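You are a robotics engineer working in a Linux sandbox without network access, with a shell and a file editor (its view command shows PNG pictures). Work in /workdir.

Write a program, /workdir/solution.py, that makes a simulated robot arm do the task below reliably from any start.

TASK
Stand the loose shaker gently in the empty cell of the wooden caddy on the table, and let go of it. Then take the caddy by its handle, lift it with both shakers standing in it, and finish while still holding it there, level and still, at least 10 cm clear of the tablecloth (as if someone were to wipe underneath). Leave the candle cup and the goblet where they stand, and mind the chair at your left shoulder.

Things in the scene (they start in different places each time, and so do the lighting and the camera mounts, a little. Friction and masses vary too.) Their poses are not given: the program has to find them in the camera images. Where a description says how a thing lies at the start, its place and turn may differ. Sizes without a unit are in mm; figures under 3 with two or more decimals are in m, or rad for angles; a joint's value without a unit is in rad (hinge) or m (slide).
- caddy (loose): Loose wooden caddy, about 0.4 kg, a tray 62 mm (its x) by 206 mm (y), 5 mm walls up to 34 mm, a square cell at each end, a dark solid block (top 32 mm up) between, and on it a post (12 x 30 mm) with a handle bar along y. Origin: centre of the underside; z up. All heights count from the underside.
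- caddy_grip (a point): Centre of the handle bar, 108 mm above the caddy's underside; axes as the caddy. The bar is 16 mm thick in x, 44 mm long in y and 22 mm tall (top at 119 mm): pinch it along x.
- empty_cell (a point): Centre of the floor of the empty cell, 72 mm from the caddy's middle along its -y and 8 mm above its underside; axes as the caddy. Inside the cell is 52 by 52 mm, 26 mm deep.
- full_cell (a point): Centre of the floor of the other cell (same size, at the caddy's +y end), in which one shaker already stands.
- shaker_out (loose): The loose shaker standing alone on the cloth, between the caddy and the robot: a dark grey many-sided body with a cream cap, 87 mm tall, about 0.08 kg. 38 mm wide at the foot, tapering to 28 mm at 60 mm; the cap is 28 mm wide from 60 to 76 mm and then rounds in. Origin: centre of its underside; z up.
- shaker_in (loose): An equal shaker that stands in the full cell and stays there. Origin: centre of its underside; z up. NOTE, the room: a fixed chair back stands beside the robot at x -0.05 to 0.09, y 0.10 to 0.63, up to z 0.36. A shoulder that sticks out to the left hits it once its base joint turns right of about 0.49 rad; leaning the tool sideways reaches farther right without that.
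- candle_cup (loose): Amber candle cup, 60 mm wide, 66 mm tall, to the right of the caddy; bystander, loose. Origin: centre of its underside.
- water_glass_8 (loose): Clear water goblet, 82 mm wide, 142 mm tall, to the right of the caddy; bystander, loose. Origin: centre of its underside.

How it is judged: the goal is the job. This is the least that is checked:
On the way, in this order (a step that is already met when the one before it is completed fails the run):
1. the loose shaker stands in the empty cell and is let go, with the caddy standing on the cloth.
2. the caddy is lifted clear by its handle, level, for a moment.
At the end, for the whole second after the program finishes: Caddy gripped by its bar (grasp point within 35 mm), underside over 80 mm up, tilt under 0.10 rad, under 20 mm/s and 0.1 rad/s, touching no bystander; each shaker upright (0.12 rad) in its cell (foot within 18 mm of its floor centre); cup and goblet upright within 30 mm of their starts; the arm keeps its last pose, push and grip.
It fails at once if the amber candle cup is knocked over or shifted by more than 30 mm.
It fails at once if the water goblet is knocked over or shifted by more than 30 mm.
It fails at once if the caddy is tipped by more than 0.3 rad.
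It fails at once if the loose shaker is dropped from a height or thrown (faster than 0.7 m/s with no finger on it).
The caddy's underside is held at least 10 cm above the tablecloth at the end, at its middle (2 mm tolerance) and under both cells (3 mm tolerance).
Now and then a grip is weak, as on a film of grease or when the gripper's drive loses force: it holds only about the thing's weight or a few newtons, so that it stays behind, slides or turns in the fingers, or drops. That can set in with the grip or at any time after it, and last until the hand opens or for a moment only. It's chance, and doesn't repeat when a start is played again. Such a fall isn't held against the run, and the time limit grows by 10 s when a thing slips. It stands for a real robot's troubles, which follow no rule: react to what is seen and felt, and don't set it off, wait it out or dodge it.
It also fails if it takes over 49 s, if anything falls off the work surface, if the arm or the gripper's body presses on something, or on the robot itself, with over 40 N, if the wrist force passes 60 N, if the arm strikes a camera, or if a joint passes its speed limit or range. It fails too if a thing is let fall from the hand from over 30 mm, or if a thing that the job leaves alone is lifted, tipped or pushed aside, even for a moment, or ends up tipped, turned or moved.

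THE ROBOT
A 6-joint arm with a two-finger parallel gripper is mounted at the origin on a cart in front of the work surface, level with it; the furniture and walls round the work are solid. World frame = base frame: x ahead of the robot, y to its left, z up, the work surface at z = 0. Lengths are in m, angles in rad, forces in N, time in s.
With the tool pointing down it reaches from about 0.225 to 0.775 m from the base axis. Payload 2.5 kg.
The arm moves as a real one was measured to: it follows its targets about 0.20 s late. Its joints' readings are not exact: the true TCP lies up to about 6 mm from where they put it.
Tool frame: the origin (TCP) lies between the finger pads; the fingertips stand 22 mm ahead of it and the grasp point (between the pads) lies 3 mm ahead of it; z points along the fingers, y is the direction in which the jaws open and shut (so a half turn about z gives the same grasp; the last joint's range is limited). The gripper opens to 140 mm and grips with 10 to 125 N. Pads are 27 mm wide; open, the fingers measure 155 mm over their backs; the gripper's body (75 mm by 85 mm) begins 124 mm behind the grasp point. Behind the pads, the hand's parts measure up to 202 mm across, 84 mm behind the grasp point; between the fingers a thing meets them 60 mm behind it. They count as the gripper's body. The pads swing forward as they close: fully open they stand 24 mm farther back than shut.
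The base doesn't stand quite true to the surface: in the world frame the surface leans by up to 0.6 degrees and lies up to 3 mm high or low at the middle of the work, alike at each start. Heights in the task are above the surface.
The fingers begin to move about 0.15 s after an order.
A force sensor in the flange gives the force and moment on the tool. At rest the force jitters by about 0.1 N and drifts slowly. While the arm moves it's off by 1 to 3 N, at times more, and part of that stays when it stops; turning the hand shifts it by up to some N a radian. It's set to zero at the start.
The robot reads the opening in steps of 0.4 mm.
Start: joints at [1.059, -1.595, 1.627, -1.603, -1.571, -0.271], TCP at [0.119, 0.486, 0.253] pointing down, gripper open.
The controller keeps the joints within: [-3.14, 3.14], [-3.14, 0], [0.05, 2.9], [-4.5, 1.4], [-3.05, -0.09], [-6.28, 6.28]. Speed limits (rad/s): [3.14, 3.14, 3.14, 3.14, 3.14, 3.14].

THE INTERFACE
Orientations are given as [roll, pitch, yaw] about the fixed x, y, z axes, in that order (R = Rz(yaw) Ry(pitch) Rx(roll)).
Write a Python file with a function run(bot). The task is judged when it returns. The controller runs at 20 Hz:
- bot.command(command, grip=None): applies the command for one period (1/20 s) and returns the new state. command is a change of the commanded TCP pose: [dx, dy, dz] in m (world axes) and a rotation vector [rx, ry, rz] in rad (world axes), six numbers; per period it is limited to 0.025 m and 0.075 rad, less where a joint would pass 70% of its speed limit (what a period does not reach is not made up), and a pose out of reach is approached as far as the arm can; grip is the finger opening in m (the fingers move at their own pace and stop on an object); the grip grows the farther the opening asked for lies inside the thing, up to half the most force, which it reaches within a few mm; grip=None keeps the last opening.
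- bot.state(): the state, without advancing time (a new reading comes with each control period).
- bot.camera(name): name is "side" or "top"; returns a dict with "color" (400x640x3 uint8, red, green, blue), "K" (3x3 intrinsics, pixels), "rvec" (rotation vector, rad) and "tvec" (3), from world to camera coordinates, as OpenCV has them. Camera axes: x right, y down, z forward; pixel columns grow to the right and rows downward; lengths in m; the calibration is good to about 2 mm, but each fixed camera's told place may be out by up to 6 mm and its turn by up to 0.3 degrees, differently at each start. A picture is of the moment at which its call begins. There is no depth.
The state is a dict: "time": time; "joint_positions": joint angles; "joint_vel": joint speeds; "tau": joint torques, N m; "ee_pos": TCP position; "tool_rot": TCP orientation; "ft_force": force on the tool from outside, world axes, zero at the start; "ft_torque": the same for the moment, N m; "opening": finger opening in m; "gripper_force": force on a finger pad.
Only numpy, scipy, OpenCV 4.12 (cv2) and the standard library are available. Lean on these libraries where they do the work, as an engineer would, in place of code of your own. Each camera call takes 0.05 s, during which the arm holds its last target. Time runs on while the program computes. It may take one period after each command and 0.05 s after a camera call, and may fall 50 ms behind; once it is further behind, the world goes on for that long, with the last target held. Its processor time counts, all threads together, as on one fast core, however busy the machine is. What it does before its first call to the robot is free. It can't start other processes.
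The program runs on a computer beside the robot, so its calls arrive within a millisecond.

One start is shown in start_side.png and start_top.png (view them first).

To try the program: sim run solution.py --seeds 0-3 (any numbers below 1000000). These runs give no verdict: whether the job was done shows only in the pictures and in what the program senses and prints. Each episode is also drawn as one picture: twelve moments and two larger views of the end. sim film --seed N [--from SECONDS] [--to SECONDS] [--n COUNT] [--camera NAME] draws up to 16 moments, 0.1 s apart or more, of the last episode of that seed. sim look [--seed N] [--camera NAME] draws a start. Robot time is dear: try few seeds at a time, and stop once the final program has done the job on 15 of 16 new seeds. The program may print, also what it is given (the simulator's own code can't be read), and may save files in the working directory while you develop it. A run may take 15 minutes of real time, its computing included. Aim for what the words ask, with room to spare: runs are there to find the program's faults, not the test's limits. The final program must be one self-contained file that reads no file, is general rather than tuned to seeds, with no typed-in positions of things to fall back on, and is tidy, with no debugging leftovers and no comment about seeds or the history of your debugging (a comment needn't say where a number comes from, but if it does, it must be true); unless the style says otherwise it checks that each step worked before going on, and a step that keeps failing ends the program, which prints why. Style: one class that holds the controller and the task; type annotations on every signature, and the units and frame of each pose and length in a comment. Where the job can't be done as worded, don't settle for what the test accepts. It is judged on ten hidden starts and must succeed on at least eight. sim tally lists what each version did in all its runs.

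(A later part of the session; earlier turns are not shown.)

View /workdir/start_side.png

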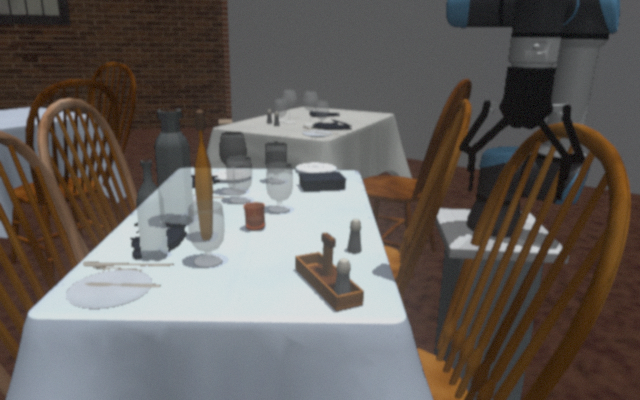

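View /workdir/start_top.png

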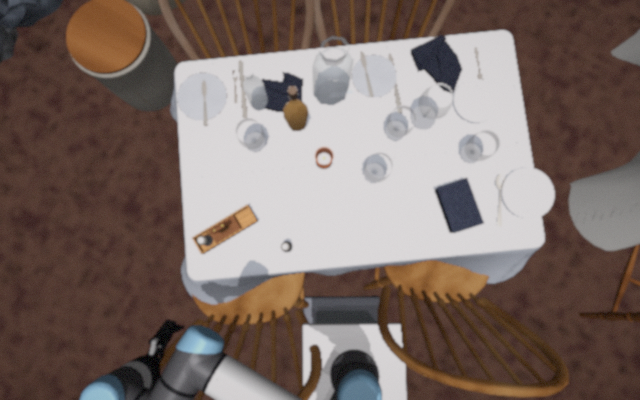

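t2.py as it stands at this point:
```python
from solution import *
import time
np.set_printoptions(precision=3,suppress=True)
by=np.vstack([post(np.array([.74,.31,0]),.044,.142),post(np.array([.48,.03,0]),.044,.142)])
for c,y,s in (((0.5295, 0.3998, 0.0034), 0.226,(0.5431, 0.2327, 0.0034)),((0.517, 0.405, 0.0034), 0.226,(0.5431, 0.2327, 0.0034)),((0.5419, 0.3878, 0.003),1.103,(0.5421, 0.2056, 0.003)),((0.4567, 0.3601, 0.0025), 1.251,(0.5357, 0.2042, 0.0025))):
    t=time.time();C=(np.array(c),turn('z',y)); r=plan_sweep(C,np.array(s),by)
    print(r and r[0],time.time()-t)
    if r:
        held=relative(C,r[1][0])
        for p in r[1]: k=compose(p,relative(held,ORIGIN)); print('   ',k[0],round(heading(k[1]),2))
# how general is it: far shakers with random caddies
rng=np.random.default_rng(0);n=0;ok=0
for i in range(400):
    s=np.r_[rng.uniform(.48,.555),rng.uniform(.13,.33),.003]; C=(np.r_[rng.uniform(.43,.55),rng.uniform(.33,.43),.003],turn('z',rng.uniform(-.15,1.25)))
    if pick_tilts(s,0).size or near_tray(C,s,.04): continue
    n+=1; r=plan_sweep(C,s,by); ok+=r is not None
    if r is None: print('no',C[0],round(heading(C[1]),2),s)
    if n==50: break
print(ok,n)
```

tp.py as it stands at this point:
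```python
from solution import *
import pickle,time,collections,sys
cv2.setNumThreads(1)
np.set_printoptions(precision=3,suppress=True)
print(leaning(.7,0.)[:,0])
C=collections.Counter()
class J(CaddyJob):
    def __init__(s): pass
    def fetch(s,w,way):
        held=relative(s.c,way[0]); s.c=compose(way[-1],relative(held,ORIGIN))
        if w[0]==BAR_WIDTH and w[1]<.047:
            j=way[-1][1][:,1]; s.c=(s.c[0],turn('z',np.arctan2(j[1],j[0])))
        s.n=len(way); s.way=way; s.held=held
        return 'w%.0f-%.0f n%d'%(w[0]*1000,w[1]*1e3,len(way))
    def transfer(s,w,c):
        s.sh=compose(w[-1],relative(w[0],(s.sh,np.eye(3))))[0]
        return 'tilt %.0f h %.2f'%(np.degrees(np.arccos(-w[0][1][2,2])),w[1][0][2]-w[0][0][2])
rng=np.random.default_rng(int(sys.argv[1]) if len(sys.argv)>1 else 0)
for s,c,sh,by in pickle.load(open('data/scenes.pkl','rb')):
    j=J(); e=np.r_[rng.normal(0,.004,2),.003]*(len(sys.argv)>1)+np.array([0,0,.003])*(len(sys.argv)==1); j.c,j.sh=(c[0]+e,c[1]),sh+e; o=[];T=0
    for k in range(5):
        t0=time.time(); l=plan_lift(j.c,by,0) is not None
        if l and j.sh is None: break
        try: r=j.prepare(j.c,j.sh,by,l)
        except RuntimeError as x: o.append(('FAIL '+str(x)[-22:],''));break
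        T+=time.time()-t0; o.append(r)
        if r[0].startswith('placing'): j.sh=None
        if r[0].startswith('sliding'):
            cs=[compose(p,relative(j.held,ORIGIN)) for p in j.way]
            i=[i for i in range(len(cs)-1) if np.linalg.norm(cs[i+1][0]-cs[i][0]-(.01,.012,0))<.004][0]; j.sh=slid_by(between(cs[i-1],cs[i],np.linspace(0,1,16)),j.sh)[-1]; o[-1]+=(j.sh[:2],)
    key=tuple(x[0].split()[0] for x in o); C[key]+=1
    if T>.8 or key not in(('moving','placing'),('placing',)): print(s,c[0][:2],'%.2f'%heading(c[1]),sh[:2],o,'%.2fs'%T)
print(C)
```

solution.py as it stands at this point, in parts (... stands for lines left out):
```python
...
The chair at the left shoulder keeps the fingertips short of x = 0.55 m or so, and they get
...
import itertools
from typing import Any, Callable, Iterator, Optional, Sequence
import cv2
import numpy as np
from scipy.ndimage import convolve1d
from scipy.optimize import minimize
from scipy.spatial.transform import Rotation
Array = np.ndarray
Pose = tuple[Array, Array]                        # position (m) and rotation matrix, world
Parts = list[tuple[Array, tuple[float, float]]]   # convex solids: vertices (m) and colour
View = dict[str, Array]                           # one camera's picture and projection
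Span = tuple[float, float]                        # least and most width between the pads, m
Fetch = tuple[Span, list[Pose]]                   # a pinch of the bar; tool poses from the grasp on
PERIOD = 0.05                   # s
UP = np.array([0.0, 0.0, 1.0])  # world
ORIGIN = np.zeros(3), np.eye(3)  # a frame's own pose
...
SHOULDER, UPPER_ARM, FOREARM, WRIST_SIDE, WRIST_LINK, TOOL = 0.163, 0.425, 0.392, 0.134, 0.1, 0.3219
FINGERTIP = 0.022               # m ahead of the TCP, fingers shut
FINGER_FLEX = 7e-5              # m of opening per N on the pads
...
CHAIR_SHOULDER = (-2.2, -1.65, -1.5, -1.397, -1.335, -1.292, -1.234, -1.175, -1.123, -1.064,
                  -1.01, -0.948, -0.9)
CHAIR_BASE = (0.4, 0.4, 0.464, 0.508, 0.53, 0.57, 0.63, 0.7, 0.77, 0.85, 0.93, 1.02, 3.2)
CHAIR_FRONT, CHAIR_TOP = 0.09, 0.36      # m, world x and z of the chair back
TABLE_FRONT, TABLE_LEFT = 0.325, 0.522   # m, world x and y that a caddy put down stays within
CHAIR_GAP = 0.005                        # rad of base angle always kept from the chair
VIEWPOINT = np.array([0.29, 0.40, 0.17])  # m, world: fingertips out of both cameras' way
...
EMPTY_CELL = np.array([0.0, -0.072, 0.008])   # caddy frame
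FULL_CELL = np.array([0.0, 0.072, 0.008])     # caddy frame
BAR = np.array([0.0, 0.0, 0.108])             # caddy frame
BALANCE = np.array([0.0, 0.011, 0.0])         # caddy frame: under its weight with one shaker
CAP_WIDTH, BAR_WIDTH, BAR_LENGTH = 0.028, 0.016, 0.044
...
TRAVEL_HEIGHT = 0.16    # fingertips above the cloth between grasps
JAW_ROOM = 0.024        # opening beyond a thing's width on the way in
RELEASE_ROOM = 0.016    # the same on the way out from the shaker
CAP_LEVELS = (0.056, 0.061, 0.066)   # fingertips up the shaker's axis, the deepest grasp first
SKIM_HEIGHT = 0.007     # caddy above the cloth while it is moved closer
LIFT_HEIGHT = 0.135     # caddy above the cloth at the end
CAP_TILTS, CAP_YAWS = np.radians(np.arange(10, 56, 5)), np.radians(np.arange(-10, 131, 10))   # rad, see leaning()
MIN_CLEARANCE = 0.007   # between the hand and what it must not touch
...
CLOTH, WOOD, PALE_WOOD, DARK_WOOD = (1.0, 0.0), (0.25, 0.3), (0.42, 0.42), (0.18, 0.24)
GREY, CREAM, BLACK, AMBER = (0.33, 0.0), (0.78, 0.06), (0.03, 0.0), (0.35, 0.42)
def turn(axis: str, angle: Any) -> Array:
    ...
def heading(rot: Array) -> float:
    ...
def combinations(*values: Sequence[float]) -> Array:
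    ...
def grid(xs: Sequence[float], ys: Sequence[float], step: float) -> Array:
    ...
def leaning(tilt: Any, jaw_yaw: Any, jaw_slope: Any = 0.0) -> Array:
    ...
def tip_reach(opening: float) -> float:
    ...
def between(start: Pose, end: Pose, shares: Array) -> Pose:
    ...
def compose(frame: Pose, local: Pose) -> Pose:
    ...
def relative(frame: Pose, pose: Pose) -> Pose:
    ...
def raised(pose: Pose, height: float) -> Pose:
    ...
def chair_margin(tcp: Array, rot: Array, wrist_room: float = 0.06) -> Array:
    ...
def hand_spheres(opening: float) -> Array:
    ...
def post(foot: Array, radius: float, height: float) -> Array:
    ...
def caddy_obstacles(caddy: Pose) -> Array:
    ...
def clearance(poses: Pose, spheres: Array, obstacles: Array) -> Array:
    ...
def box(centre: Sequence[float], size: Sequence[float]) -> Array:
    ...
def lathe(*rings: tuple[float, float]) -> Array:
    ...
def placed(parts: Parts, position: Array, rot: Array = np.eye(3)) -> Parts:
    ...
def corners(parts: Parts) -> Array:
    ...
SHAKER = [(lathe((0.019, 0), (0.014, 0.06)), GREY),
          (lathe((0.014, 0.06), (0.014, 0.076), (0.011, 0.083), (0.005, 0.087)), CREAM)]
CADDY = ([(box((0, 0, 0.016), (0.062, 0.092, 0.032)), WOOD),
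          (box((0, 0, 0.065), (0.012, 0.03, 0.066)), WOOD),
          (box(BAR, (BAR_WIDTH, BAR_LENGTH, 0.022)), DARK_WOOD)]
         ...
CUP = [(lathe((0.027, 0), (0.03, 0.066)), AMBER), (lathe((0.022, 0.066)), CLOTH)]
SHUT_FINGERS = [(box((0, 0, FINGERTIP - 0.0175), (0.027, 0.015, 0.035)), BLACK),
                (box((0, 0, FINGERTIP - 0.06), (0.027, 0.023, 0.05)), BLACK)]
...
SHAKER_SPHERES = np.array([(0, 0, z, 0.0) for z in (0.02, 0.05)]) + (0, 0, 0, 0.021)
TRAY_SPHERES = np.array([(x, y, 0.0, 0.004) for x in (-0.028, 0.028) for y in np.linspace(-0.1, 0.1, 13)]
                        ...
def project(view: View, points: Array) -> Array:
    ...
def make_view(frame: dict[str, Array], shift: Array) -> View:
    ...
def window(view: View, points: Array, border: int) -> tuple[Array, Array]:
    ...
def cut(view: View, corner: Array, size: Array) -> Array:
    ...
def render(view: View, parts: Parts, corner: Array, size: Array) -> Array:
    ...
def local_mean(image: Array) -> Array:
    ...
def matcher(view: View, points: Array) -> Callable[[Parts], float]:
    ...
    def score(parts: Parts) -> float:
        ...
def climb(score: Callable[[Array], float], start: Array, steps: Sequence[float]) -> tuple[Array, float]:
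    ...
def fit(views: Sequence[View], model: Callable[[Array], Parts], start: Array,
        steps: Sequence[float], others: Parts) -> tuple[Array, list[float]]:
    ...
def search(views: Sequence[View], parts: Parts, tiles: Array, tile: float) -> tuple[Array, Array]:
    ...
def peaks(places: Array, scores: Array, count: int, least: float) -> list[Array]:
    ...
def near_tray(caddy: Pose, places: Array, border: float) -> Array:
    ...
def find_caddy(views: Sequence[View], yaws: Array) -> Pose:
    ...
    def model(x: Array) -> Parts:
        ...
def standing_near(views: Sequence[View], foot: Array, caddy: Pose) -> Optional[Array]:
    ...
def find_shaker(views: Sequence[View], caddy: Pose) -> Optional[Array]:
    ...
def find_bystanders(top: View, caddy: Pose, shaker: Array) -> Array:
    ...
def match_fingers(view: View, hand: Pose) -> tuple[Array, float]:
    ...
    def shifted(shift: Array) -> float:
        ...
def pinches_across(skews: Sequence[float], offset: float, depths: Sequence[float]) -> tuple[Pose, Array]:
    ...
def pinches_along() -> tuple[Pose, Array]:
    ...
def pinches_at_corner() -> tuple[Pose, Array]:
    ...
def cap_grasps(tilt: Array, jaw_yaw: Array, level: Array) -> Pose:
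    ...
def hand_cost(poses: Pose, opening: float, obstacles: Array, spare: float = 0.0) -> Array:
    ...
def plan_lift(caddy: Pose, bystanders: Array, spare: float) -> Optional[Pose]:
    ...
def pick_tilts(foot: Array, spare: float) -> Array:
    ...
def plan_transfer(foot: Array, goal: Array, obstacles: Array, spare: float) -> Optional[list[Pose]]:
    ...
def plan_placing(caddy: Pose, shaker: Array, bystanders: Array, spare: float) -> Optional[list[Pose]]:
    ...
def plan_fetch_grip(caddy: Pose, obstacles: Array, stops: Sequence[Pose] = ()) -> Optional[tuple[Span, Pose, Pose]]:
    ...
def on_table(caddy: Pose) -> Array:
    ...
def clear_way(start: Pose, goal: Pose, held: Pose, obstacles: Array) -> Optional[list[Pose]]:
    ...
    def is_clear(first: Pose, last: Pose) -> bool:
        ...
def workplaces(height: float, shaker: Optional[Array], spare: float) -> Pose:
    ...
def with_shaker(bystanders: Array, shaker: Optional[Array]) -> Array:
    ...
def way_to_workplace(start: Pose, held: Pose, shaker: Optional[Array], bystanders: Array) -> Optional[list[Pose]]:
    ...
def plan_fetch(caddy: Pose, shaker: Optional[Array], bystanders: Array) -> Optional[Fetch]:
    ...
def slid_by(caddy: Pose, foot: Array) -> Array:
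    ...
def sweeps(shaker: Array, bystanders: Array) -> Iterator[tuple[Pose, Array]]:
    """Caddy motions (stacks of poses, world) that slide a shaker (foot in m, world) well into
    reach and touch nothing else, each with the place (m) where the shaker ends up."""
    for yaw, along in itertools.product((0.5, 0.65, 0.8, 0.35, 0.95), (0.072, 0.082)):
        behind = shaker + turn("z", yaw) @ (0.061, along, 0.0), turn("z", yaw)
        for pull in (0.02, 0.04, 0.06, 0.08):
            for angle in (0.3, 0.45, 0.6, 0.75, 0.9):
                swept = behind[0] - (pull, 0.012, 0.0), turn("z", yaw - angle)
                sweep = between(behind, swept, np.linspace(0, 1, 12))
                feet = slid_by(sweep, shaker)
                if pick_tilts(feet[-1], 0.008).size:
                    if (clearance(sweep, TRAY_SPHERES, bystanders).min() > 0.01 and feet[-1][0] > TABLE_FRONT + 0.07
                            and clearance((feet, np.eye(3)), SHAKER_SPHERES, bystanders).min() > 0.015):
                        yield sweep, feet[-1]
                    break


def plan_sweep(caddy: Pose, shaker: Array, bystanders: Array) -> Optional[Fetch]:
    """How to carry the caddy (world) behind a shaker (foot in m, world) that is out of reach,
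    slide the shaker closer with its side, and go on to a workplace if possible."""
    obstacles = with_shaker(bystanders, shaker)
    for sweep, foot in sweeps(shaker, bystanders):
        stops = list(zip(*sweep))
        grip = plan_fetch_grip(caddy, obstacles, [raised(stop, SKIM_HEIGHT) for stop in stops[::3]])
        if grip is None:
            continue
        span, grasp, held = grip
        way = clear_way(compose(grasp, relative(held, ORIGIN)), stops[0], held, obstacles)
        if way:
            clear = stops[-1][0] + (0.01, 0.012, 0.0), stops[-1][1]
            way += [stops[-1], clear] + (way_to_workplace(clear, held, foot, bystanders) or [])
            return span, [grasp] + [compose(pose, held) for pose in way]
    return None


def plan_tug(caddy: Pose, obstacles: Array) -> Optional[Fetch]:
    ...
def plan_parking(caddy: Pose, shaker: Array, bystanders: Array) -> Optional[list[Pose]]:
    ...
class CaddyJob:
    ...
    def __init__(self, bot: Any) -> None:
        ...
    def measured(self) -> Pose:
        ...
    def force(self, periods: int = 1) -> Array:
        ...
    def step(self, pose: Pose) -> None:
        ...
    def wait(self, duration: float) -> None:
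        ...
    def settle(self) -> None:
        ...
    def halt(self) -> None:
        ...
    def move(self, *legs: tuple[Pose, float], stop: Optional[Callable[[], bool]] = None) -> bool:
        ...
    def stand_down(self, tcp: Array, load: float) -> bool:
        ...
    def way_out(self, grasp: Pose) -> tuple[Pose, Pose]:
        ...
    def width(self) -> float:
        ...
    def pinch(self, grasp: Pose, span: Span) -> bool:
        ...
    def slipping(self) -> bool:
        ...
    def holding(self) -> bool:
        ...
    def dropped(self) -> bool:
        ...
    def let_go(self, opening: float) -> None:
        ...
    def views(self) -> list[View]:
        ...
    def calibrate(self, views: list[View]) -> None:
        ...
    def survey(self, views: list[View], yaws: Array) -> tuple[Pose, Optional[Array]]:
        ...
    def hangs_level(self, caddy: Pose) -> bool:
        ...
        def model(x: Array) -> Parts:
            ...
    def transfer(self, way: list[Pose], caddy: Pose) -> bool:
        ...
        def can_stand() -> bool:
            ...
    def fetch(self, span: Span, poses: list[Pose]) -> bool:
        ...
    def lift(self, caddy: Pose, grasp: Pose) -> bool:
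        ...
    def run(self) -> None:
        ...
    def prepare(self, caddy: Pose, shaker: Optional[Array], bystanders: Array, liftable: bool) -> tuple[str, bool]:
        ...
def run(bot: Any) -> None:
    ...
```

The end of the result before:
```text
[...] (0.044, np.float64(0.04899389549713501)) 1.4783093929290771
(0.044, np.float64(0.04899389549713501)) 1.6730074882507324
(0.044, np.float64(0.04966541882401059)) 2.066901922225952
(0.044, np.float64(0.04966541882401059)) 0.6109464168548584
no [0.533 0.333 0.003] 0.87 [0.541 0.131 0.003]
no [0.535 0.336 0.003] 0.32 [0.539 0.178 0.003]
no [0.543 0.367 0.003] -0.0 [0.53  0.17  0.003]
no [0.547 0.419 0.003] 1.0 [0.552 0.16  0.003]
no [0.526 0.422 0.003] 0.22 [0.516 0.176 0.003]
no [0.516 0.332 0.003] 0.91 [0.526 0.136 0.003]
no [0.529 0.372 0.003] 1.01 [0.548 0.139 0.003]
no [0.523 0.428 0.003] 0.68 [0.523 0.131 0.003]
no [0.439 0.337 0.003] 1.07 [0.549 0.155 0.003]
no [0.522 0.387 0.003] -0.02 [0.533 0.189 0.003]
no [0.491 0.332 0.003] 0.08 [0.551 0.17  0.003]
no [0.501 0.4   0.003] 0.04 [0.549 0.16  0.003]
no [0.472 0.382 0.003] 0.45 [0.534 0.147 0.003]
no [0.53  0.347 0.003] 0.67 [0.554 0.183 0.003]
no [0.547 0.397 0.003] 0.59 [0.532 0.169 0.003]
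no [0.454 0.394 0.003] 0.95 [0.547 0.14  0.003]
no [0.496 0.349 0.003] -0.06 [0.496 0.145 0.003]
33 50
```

```bash
cd /workdir; cat > t3.py <<'E'
import solution as S
from solution import *
import pickle,collections
np.set_printoptions(precision=3,suppress=True)
sc={s:(c,sh,by) for s,c,sh,by in pickle.load(open('data/scenes.pkl','rb'))}
for n in('clear_way','plan_placing','plan_lift','workplaces'):
    def mk(f,n):
        def g(*a):
            r=f(*a); L.append((n,len(r[0]) if n=='workplaces' else r is not None)); 
            if n=='clear_way': G.append((a[0][0][:2],round(heading(a[0][1]),2),a[1][0][:2],round(heading(a[1][1]),2),r is not None))
            return r
        return g
    setattr(S,n,mk(getattr(S,n),n))
for s in(135,129):
    L=[];G=[];c,sh,by=sc[s]; e=np.array([0,0,.003]); r=plan_sweep((c[0]+e,c[1]),sh+e,by); print(collections.Counter(L),by[:,:2]); print(*G[:8],sep='\n')
E
python3 t3.py
```

```text
Counter({('clear_way', False): 80, ('clear_way', True): 1, ('workplaces', 171): 1, ('workplaces', 315): 1}) [[ 0.745  0.32 ]
 [ 0.639 -0.045]]
(array([0.463, 0.364]), 1.24, array([0.545, 0.302]), 0.65, True)
(array([0.495, 0.302]), -0.1, array([0.4 , 0.36]), 0.0, False)
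(array([0.495, 0.302]), -0.1, array([0.385, 0.36 ]), 0.0, False)
(array([0.495, 0.302]), -0.1, array([0.37, 0.36]), 0.0, False)
(array([0.495, 0.302]), -0.1, array([0.4  , 0.375]), 0.0, False)
(array([0.495, 0.302]), -0.1, array([0.385, 0.375]), 0.0, False)
(array([0.495, 0.302]), -0.1, array([0.37 , 0.375]), 0.0, False)
(array([0.495, 0.302]), -0.1, array([0.37 , 0.345]), 0.0, False)
Counter({('clear_way', False): 15, ('clear_way', True): 1, ('workplaces', 6): 1, ('workplaces', 33): 1}) [[0.745 0.32 ]
 [0.495 0.03 ]]
(array([0.459, 0.263]), 1.21, array([0.507, 0.24 ]), 0.5, True)
(array([0.437, 0.24 ]), 0.2, array([0.4 , 0.42]), 0.52, False)
(array([0.437, 0.24 ]), 0.2, array([0.415, 0.345]), 0.39, False)
(array([0.437, 0.24 ]), 0.2, array([0.415, 0.36 ]), 0.39, False)
(array([0.437, 0.24 ]), 0.2, array([0.415, 0.375]), 0.39, False)
(array([0.437, 0.24 ]), 0.2, array([0.4  , 0.375]), 0.52, False)
(array([0.437, 0.24 ]), 0.2, array([0.415, 0.375]), 0.52, False)
(array([0.437, 0.24 ]), 0.2, array([0.4 , 0.39]), 0.52, False)
```

```bash
cd /workdir; python3 - <<'E'
t=open('solution.py').read()
def rep(a,b):
    global t
    assert a in t,a
    t=t.replace(a,b)
rep("clear = stops[-1][0] + (0.01, 0.012, 0.0), stops[-1][1]","clear = compose(stops[-1], (np.array([0.014, 0.055, 0.0]), np.eye(3)))")
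rep("[raised(stop, SKIM_HEIGHT) for stop in stops[::3]]","[raised(stop, SKIM_HEIGHT) for stop in stops[::2]]")
rep("between(behind, swept, np.linspace(0, 1, 12))","between(behind, swept, np.linspace(0, 1, 11))")
open('solution.py','w').write(t)
E
sed -i 's/-(.01,.012,0))/-cs[i][1]@(.014,.055,0))/' tp.py; python3 tp.py | grep -E "slid|shaker', ''"; python3 t2.py | grep -v "^    \|^no"
```

```text
12 [0.565 0.389] 0.21 [0.54  0.237] [('tugging the caddy closer', 'w16-47 n2'), ('sliding the shaker closer', 'w44-49 n6', array([0.494, 0.227])), ('placing the shaker', 'tilt 35 h 0.05')] 0.37s
13 [0.574 0.381] 0.53 [0.545 0.209] [('tugging the caddy closer', 'w16-44 n2'), ('sliding the shaker closer', 'w44-50 n4', array([0.526, 0.195])), ('sliding the shaker closer', 'w44-49 n6', array([0.489, 0.183])), ('placing the shaker', 'tilt 45 h 0.05')] 2.99s
129 [0.459 0.263] 1.21 [0.488 0.148] [('sliding the shaker closer', 'w16-16 n4', array([0.434, 0.127])), ('placing the shaker', 'tilt 40 h 0.05')] 0.63s
135 [0.463 0.364] 1.24 [0.54  0.208] [('sliding the shaker closer', 'w44-50 n4', array([0.406, 0.203])), ('moving the caddy closer', 'w44-44 n2'), ('placing the shaker', 'tilt 30 h 0.05')] 2.82s
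173 [0.417 0.389] 0.36 [0.544 0.328] [('sliding the shaker closer', 'w44-48 n6', array([0.514, 0.307])), ('placing the shaker', 'tilt 30 h 0.05')] 0.94s
Counter({('moving', 'placing'): 66, ('placing',): 20, ('FAIL',): 8, ('placing', 'moving'): 2, ('sliding', 'placing'): 2, ('tugging', 'sliding', 'placing'): 1, ('tugging', 'sliding', 'sliding', 'placing'): 1, ('sliding', 'moving', 'placing'): 1, ('setting', 'moving', 'placing'): 1})
(0.044, np.float64(0.04899389549713501)) 1.7528185844421387
(0.044, np.float64(0.04899389549713501)) 1.8500256538391113
(0.044, np.float64(0.04966541882401059)) 2.7026267051696777
(0.044, np.float64(0.04966541882401059)) 2.4711174964904785
32 50
```

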